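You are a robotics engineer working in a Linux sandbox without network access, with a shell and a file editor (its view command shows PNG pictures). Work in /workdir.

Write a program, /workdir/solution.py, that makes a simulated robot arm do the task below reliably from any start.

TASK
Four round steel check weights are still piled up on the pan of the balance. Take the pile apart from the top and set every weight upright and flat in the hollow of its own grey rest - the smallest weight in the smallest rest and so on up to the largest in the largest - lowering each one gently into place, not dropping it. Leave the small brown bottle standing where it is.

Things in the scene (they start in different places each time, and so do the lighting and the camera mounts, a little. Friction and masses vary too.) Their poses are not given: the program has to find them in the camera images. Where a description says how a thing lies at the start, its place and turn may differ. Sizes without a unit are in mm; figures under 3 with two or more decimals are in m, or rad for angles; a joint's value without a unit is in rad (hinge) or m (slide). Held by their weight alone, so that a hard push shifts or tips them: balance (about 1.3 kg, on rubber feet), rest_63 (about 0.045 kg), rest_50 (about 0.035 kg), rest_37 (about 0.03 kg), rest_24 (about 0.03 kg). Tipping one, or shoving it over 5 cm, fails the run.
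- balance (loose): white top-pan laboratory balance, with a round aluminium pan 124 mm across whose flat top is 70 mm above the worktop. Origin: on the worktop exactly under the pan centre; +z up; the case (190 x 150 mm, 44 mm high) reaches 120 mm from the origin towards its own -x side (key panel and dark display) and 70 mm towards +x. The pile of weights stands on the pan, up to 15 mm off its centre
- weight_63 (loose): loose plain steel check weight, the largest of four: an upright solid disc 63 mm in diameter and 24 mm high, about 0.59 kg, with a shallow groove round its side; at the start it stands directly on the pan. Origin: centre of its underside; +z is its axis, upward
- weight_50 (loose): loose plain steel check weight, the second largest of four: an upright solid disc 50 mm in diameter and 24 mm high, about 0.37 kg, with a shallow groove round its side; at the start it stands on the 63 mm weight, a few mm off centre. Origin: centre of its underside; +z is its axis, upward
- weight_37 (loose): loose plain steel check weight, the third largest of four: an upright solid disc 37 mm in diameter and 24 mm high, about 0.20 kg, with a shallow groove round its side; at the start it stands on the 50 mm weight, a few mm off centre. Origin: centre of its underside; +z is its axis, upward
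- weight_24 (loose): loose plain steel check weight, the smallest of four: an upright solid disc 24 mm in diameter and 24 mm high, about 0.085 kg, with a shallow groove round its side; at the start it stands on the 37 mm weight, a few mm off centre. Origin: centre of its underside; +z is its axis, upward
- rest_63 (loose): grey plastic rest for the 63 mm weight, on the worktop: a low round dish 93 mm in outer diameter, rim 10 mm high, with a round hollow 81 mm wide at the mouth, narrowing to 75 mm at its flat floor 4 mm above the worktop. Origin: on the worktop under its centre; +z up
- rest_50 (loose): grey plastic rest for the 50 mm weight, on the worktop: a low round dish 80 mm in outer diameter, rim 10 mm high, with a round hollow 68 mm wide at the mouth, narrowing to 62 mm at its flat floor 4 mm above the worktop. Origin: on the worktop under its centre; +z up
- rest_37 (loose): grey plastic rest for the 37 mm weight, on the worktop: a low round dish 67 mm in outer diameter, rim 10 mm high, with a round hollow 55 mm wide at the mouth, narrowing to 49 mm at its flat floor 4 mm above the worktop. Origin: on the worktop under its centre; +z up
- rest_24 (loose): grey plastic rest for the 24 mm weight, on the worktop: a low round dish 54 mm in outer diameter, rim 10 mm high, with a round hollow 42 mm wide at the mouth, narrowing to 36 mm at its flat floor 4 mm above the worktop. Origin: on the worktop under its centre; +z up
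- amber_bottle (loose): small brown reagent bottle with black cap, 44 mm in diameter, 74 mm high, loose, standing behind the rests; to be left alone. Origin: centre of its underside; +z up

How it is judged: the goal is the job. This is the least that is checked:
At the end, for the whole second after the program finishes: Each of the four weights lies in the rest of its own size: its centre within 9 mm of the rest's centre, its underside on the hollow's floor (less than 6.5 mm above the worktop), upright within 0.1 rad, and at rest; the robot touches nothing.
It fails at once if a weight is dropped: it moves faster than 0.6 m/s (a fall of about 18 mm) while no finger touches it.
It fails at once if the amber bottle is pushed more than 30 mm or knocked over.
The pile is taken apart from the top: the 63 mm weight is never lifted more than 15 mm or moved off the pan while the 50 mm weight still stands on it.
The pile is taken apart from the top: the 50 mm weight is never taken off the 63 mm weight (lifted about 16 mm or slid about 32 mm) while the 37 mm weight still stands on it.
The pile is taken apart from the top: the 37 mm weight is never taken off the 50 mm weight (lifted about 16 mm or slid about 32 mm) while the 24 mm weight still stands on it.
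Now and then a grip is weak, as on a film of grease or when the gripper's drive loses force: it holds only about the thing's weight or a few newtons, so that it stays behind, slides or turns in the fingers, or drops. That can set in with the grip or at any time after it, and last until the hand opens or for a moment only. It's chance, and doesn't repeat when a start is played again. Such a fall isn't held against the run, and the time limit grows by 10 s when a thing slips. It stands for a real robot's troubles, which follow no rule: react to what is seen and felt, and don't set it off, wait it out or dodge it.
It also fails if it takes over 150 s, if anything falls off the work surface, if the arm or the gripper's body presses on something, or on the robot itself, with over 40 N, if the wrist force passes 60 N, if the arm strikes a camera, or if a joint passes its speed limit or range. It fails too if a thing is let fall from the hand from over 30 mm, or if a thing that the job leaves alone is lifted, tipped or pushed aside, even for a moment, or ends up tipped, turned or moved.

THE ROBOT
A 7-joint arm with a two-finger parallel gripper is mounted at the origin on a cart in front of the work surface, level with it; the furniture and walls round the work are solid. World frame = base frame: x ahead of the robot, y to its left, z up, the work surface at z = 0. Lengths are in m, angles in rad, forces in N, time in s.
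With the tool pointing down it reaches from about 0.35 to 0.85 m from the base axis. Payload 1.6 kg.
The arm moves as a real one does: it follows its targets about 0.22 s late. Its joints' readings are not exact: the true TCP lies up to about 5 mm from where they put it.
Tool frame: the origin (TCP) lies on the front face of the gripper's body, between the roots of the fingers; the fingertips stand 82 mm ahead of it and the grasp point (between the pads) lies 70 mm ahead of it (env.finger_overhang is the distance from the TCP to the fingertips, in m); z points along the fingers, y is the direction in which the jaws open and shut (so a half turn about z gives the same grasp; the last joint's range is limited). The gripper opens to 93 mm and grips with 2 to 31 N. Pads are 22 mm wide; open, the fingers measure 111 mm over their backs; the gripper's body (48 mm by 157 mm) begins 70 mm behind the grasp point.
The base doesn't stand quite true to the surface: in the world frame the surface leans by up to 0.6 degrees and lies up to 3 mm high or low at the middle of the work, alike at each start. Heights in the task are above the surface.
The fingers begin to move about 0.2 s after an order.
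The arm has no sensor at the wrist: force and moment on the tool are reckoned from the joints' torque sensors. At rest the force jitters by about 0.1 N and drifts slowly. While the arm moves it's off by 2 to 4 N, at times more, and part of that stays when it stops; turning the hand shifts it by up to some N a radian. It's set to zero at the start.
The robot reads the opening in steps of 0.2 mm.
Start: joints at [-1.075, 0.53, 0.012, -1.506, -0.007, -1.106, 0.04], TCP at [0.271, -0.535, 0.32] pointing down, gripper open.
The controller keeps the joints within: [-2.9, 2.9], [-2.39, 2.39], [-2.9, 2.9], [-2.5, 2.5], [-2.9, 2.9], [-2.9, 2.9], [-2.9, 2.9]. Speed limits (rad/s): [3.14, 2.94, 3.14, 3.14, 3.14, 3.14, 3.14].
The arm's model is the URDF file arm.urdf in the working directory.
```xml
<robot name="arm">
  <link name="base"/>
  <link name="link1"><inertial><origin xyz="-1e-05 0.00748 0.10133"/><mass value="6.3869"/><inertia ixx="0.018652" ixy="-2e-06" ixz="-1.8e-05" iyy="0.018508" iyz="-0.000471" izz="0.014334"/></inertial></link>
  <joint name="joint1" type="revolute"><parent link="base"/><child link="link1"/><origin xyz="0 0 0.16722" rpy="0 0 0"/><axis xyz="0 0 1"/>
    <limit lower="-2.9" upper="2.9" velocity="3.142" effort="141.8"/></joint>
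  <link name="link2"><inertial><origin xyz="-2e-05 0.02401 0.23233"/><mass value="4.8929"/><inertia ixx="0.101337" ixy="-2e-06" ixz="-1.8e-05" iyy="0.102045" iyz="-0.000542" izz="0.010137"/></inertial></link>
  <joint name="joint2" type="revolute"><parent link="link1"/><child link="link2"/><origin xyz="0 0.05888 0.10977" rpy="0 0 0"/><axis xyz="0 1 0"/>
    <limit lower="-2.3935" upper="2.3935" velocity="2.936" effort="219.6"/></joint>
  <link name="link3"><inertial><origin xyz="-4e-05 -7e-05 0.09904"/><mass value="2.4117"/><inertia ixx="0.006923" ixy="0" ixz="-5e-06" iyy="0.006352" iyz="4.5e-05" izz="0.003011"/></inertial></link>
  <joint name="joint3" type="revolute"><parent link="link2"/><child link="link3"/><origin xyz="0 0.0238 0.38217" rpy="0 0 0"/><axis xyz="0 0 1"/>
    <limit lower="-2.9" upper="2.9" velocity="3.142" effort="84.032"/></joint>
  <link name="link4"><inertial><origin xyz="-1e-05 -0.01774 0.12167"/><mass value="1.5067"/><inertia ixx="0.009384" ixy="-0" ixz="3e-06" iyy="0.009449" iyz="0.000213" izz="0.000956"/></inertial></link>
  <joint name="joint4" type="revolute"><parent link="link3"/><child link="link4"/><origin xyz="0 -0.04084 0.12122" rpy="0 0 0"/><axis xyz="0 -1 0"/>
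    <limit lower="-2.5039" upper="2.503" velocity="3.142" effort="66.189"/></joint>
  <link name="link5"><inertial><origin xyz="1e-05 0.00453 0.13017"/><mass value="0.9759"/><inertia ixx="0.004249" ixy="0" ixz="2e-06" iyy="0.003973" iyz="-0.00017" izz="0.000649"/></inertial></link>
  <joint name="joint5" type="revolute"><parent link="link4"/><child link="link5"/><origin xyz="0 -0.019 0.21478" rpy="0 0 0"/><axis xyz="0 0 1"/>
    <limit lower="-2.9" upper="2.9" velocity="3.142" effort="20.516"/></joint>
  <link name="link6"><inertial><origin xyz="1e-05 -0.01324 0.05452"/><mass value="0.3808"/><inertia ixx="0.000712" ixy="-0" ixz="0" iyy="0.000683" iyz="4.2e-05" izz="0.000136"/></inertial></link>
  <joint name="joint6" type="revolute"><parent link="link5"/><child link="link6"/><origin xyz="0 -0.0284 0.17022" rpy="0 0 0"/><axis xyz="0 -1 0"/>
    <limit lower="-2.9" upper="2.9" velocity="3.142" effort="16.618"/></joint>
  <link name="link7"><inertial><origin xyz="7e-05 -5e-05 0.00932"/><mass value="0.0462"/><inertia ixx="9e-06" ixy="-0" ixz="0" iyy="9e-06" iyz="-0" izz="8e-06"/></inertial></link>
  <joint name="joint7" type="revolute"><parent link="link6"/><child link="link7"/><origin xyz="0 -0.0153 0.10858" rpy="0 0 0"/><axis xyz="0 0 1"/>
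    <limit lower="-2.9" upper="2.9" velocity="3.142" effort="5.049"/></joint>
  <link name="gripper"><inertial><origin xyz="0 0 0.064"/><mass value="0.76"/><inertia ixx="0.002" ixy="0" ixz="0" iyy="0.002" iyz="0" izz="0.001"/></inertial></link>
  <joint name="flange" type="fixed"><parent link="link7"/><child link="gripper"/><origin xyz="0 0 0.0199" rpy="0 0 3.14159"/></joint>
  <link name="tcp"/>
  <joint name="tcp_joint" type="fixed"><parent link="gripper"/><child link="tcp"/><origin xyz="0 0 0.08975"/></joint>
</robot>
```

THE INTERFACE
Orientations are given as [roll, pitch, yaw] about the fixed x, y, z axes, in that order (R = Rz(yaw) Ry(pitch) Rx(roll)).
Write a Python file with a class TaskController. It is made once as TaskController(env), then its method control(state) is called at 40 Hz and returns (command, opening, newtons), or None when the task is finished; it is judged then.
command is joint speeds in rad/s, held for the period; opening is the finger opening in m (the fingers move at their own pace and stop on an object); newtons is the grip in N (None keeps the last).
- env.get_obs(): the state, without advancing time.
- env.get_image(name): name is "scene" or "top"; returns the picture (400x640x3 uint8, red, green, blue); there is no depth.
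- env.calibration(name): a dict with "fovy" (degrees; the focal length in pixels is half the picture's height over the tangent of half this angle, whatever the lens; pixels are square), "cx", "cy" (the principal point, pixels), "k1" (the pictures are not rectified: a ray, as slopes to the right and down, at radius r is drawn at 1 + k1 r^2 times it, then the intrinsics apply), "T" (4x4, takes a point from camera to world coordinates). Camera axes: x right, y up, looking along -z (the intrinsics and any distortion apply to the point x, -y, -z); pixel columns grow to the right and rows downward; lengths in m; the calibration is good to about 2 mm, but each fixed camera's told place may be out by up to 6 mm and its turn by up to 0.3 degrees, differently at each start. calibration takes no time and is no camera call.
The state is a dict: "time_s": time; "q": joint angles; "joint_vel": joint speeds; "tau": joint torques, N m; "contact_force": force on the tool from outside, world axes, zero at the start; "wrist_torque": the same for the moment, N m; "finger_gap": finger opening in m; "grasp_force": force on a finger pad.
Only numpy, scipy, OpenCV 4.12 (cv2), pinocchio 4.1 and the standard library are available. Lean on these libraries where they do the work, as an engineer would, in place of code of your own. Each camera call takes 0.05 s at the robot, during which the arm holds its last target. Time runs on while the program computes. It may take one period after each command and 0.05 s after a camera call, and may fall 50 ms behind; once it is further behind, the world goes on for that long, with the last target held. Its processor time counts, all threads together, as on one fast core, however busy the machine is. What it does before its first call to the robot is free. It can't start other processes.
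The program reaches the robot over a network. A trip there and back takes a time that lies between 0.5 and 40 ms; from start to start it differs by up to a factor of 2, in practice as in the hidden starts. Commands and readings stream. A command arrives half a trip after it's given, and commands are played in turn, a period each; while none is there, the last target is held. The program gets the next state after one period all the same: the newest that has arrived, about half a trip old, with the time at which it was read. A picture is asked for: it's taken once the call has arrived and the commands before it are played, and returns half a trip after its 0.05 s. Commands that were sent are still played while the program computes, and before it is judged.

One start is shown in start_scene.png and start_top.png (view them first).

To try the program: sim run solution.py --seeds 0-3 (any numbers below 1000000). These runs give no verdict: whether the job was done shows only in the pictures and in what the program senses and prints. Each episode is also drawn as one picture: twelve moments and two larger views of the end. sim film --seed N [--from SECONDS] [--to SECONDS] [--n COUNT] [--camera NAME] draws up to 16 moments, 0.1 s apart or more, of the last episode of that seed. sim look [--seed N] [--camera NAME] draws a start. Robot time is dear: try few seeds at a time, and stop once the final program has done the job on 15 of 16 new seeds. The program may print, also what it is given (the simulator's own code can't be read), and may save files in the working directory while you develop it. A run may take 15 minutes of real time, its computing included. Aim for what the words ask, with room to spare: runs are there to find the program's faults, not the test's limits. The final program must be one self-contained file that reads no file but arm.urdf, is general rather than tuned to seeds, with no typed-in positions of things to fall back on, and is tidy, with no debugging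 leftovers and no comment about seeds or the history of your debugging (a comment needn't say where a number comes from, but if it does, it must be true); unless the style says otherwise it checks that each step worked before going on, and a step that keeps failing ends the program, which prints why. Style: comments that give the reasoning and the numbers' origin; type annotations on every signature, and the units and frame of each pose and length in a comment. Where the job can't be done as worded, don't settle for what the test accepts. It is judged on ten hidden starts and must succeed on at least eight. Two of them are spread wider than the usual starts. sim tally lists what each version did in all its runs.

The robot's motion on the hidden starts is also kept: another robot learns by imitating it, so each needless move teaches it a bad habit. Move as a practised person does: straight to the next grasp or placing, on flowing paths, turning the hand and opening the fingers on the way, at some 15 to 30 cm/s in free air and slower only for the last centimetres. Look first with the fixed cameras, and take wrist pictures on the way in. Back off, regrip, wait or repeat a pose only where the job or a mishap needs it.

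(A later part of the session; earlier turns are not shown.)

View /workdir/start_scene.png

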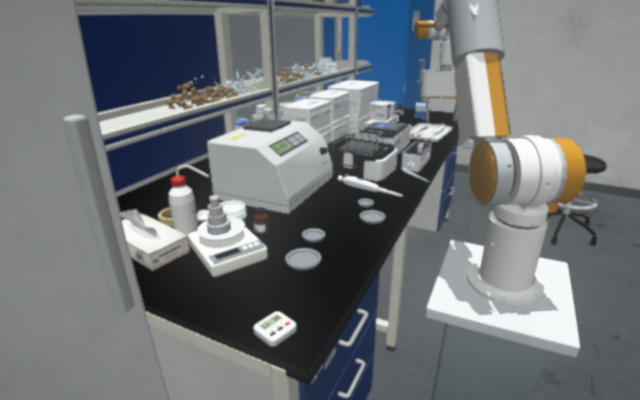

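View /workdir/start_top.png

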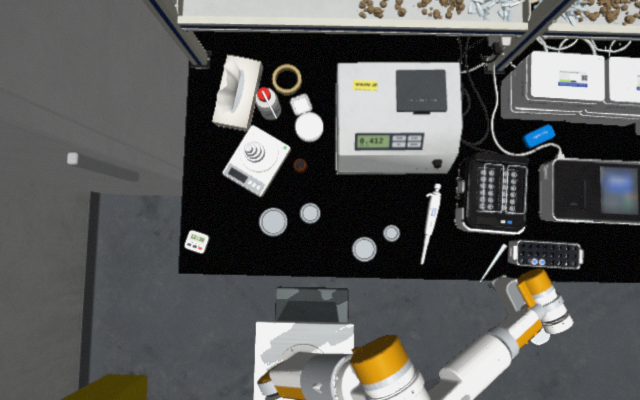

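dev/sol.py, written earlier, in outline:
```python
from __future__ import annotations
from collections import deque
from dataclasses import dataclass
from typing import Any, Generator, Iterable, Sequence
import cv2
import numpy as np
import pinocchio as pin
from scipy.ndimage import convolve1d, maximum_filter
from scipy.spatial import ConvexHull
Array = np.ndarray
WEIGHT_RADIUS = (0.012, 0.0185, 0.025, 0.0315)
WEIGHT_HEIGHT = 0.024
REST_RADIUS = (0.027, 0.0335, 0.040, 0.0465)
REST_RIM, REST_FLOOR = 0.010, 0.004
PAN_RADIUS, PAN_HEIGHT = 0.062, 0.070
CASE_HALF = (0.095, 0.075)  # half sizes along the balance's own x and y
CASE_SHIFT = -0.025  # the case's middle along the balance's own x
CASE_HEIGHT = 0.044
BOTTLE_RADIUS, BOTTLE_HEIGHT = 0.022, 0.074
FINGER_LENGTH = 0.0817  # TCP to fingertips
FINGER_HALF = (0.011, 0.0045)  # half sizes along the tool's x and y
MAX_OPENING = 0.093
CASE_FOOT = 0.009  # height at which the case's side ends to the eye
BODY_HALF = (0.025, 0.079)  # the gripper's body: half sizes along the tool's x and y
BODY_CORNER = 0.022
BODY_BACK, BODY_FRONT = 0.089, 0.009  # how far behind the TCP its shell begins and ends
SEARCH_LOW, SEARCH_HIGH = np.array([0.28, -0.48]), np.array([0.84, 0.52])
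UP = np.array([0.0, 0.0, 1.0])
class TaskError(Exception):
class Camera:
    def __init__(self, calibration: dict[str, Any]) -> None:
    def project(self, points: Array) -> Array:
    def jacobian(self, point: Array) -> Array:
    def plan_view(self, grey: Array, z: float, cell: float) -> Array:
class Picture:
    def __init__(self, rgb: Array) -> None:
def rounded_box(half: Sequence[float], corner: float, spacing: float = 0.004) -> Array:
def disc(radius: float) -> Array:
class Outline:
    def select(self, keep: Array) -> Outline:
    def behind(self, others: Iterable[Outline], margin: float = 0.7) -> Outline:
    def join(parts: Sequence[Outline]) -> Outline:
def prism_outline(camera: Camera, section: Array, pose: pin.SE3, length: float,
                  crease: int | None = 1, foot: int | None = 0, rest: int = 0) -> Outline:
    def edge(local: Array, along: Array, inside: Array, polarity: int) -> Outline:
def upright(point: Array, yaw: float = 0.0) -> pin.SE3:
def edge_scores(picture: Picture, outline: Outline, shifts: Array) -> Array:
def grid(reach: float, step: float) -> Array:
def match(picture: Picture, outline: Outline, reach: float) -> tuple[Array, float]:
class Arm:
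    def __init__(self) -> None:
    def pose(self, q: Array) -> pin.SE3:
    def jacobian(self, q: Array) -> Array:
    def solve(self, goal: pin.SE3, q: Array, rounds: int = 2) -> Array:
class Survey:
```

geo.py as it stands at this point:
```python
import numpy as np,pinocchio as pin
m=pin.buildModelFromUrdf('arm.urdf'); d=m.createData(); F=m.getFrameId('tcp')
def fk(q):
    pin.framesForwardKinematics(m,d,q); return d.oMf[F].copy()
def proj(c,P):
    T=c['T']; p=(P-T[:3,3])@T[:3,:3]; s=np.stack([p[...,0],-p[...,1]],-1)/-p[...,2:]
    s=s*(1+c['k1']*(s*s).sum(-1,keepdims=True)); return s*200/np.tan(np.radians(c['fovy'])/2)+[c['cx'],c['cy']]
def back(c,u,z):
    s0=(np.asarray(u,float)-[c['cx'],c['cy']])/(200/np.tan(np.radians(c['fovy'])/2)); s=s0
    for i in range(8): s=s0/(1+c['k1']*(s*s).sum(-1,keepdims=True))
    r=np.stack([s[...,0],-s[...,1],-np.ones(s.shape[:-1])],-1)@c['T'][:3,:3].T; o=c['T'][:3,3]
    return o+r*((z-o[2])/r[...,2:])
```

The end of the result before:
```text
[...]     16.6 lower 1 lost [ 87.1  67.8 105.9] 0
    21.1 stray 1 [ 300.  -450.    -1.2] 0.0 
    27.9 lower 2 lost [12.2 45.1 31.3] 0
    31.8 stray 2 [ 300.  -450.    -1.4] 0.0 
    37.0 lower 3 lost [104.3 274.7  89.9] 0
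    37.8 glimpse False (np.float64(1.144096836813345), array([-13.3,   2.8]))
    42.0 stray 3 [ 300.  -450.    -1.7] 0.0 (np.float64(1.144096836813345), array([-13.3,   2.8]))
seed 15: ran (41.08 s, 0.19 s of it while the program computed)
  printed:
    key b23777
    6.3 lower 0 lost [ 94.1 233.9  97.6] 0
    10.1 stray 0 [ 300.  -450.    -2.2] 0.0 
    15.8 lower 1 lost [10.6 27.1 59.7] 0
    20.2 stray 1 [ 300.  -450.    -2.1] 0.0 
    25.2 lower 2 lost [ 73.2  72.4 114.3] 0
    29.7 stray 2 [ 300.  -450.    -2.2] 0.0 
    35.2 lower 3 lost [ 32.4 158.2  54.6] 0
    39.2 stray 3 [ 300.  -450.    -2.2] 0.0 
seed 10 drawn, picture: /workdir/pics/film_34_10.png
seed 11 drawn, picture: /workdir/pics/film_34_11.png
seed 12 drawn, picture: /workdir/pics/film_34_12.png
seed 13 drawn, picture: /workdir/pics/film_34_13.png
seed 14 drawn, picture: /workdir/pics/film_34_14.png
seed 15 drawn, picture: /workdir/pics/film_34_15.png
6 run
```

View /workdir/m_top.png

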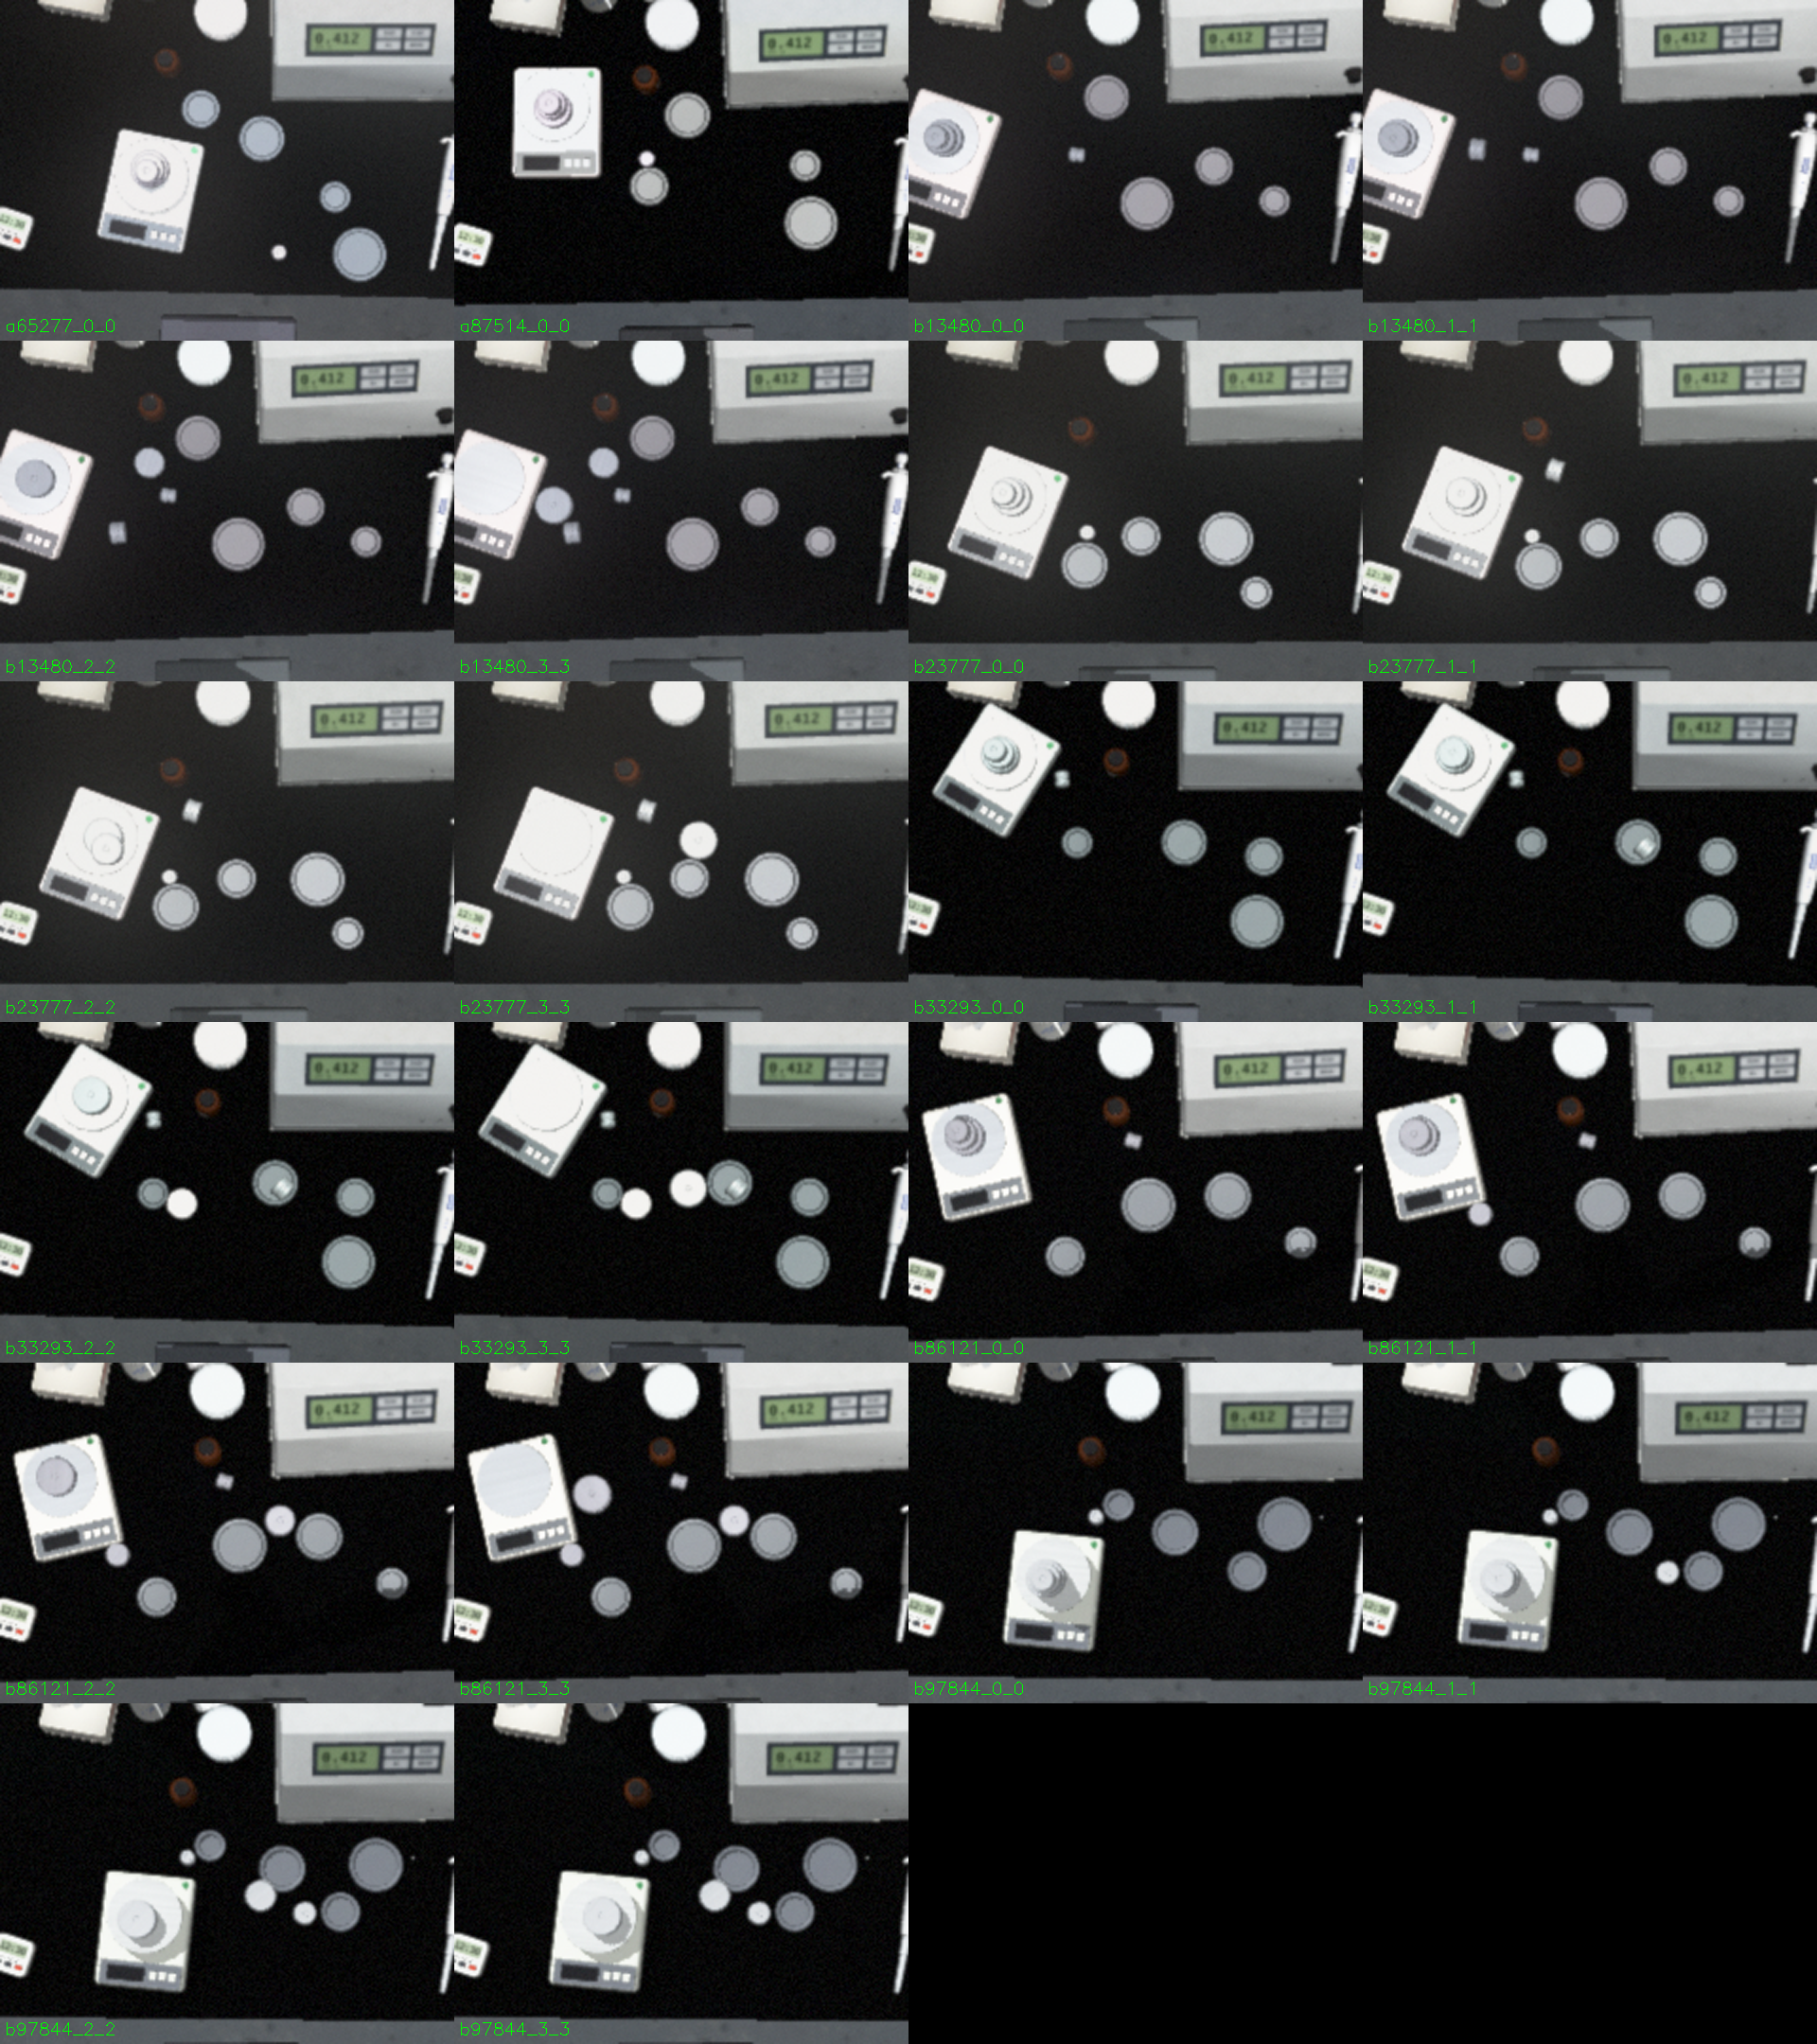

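```bash
cd /workdir; cat > dev/t9.py <<'E'
import sys,pickle,glob,cv2,numpy as np
sys.path.insert(0,'dev')
from sol import *
P={'a65277_0_0':(279,252),'a87514_0_0':(647-454,158),'b13480_0_0':(1077-908,154),'b13480_1_1':(1477-1363,149),'b13480_2_2':(149,462-341),'b13480_3_3':(554-454,505-341),'b23777_0_0':(1087-908,532-341),'b23777_1_1':(1555-1363,470-341),'b23777_2_2':(107,848-681),'b23777_3_3':(698-454,840-681),'b33293_0_0':(1062-908,778-681),'b33293_1_1':(1645-1363,847-681),'b33293_2_2':(181,1203-1022),'b33293_3_3':(688-454,1188-1022),'b86121_0_0':(1133-908,1141-1022),'b86121_1_1':(1480-1363,1214-1022),'b86121_2_2':(280,1521-1363),'b86121_3_3':(592-454,1494-1363),'b97844_0_0':(1096-908,1516-1363),'b97844_1_1':(1667-1363,1572-1363),'b97844_2_2':(260,1895-1703),'b97844_3_3':(607-454,1915-1703)}
P={k:np.array(v)*1920/1817/2+[190,110] for k,v in P.items()}; pickle.dump(P,open('data/truth.pkl','wb'))
import geo
L=[]
for k,u in P.items():
    D=pickle.load(open(f'data/stray_{k}.pkl','rb'))
    g=cv2.getRectSubPix(Picture(D[8]['top']).grey,(30,30),tuple(u)); m=np.median(g[12:18,12:18])
    a=cv2.cvtColor(cv2.resize(np.clip((g-m)*4+170,0,255).astype('uint8'),(240,240),interpolation=cv2.INTER_CUBIC),8)
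    b=cv2.resize(cv2.getRectSubPix(D[8]['top'],(30,30),tuple(u)),(240,240),interpolation=cv2.INTER_CUBIC)
    v=geo.proj(D[0]['scene'],geo.back(D[0]['top'],u,.1 if k in('b23777_2_2','b97844_3_3') else .02))
    c=cv2.resize(cv2.getRectSubPix(D[8]['scene'],(40,40),tuple(v)),(240,240),interpolation=cv2.INTER_CUBIC)
    t=np.hstack([a,b[:,:,::-1],c[:,:,::-1]]).copy(); cv2.putText(t,k,(5,230),0,.6,(0,255,0)); L.append(t)
while len(L)%3: L.append(L[0]*0)
cv2.imwrite('m_top.png',np.vstack([np.hstack(L[i:i+3]) for i in range(0,len(L),3)]))
E
python3 dev/t9.py
```

View /workdir/m_top.png

```text
Traceback (most recent call last):
  File "/workdir/dev/t9.py", line 6, in <module>
    import geo
ModuleNotFoundError: No module named 'geo'
```

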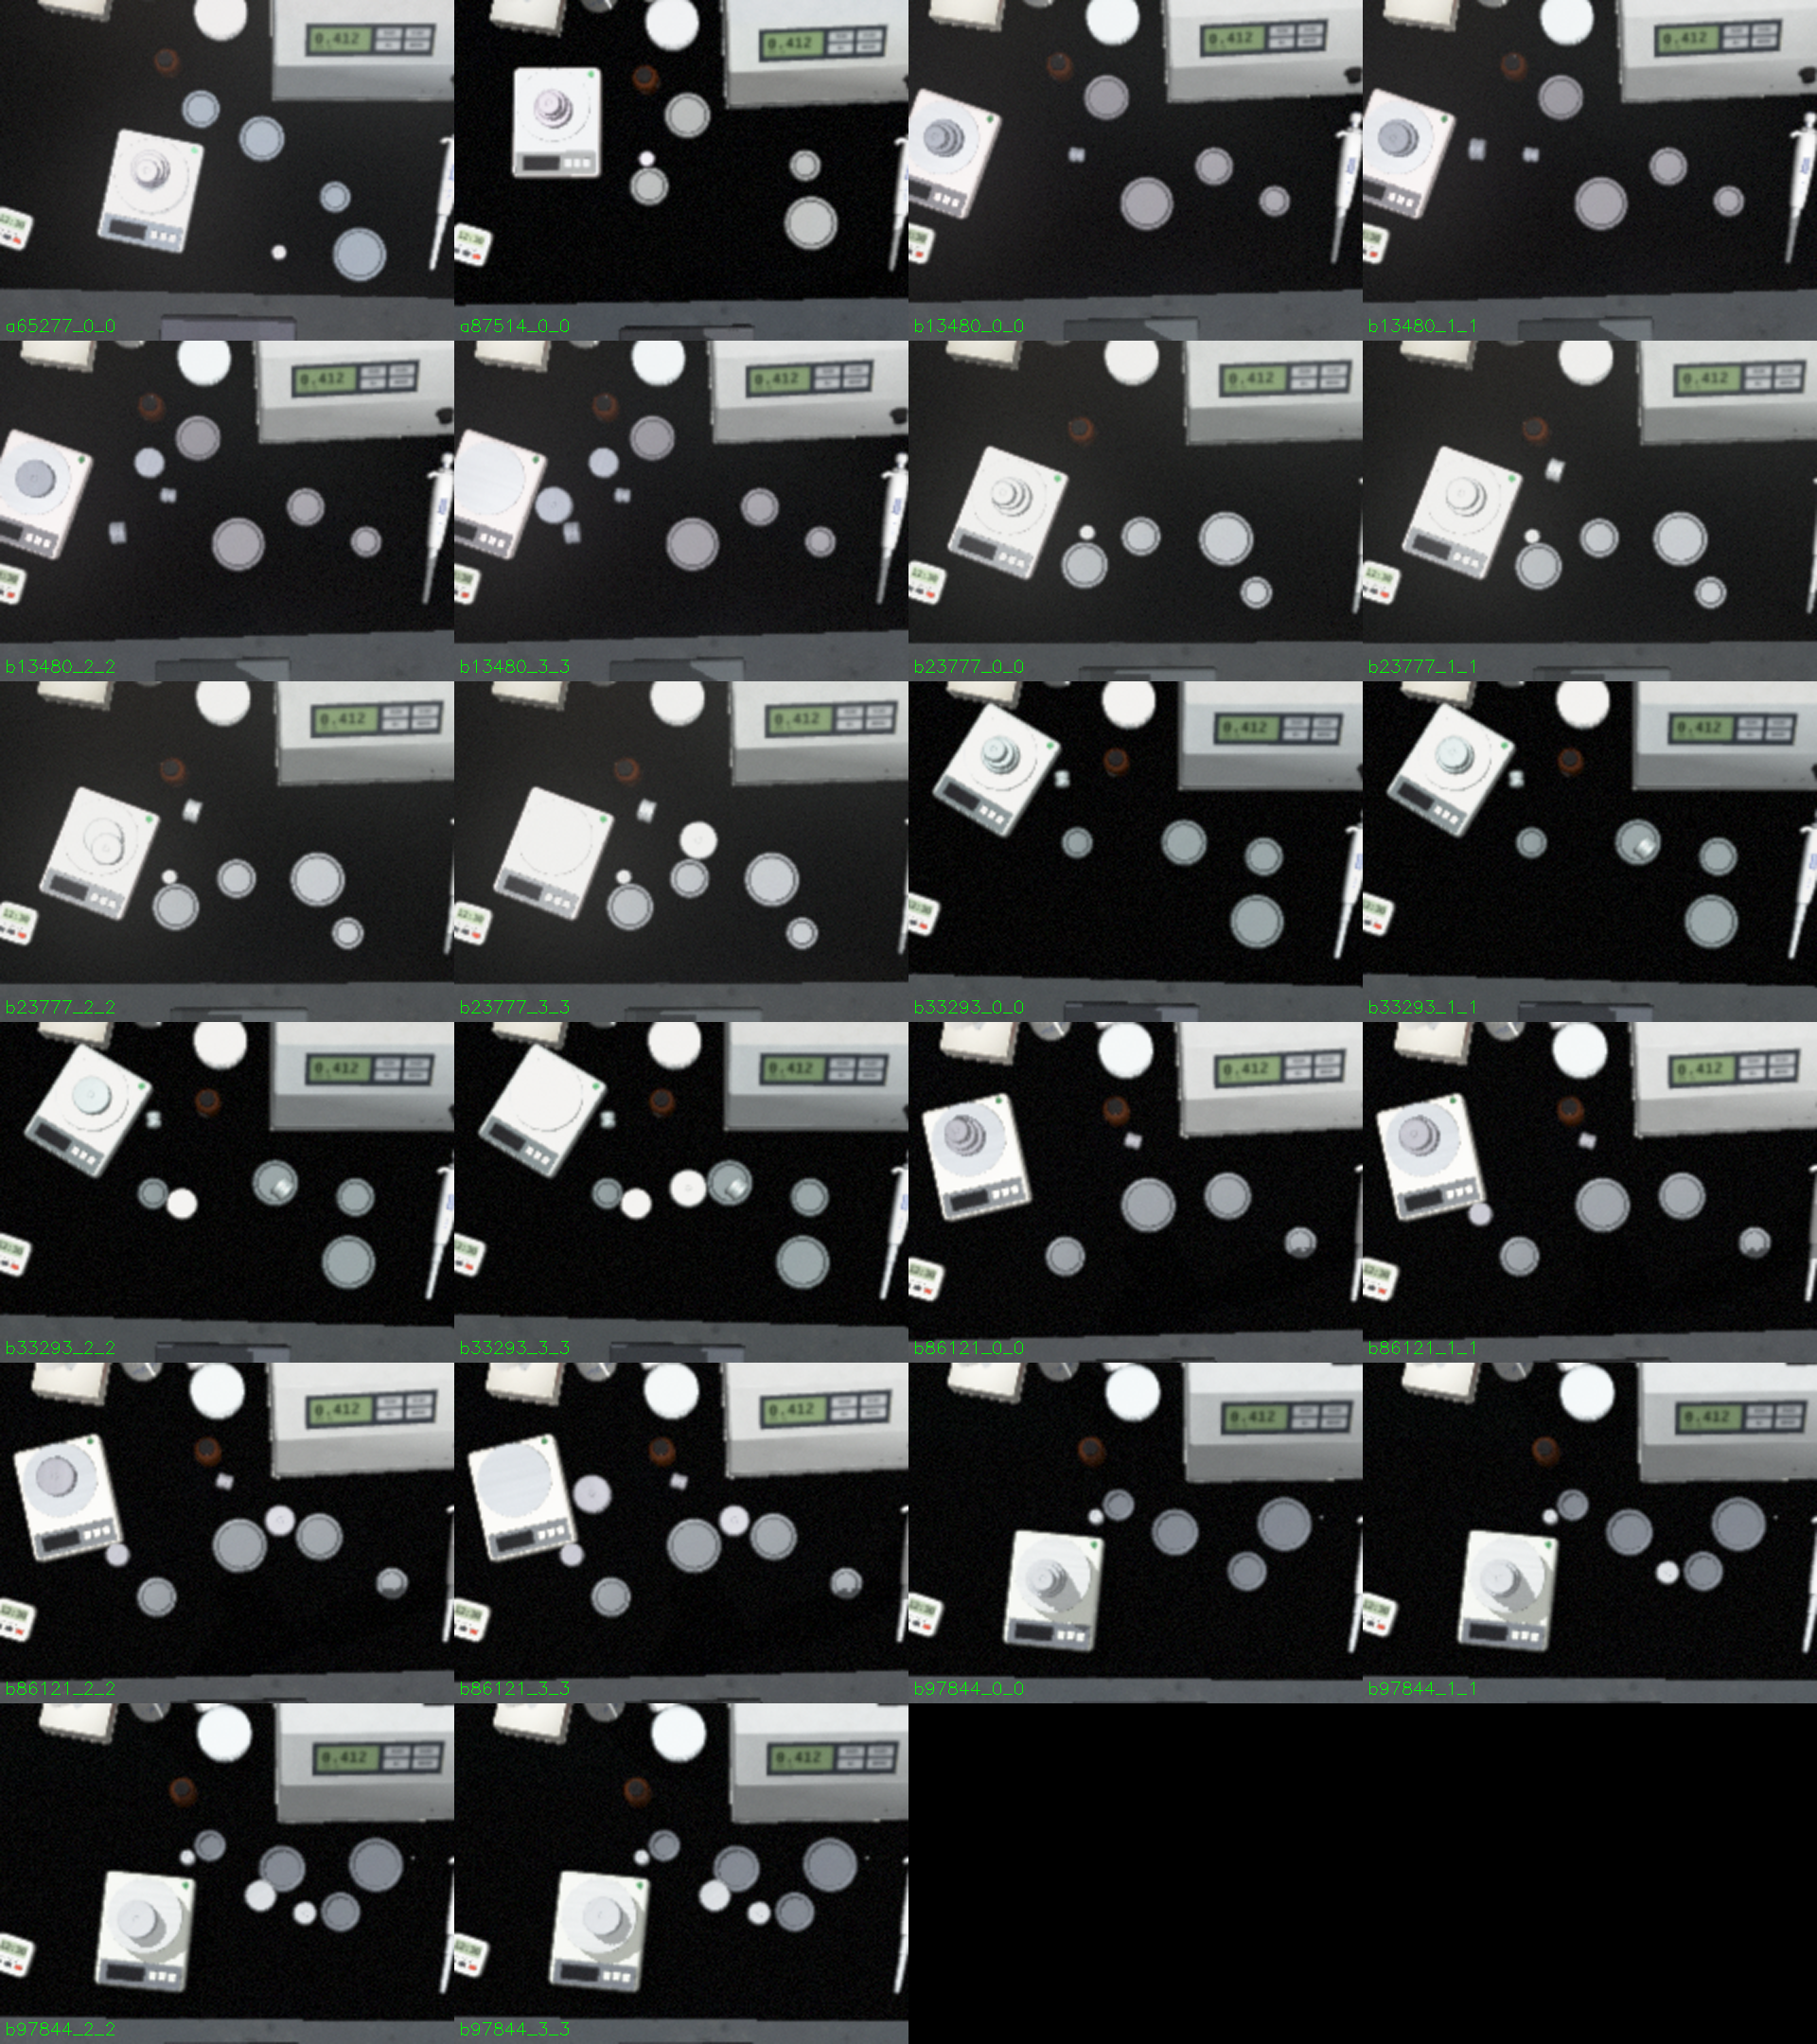

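```bash
cd /workdir; cp geo.py dev/; python3 dev/t9.py
```

View /workdir/m_top.png

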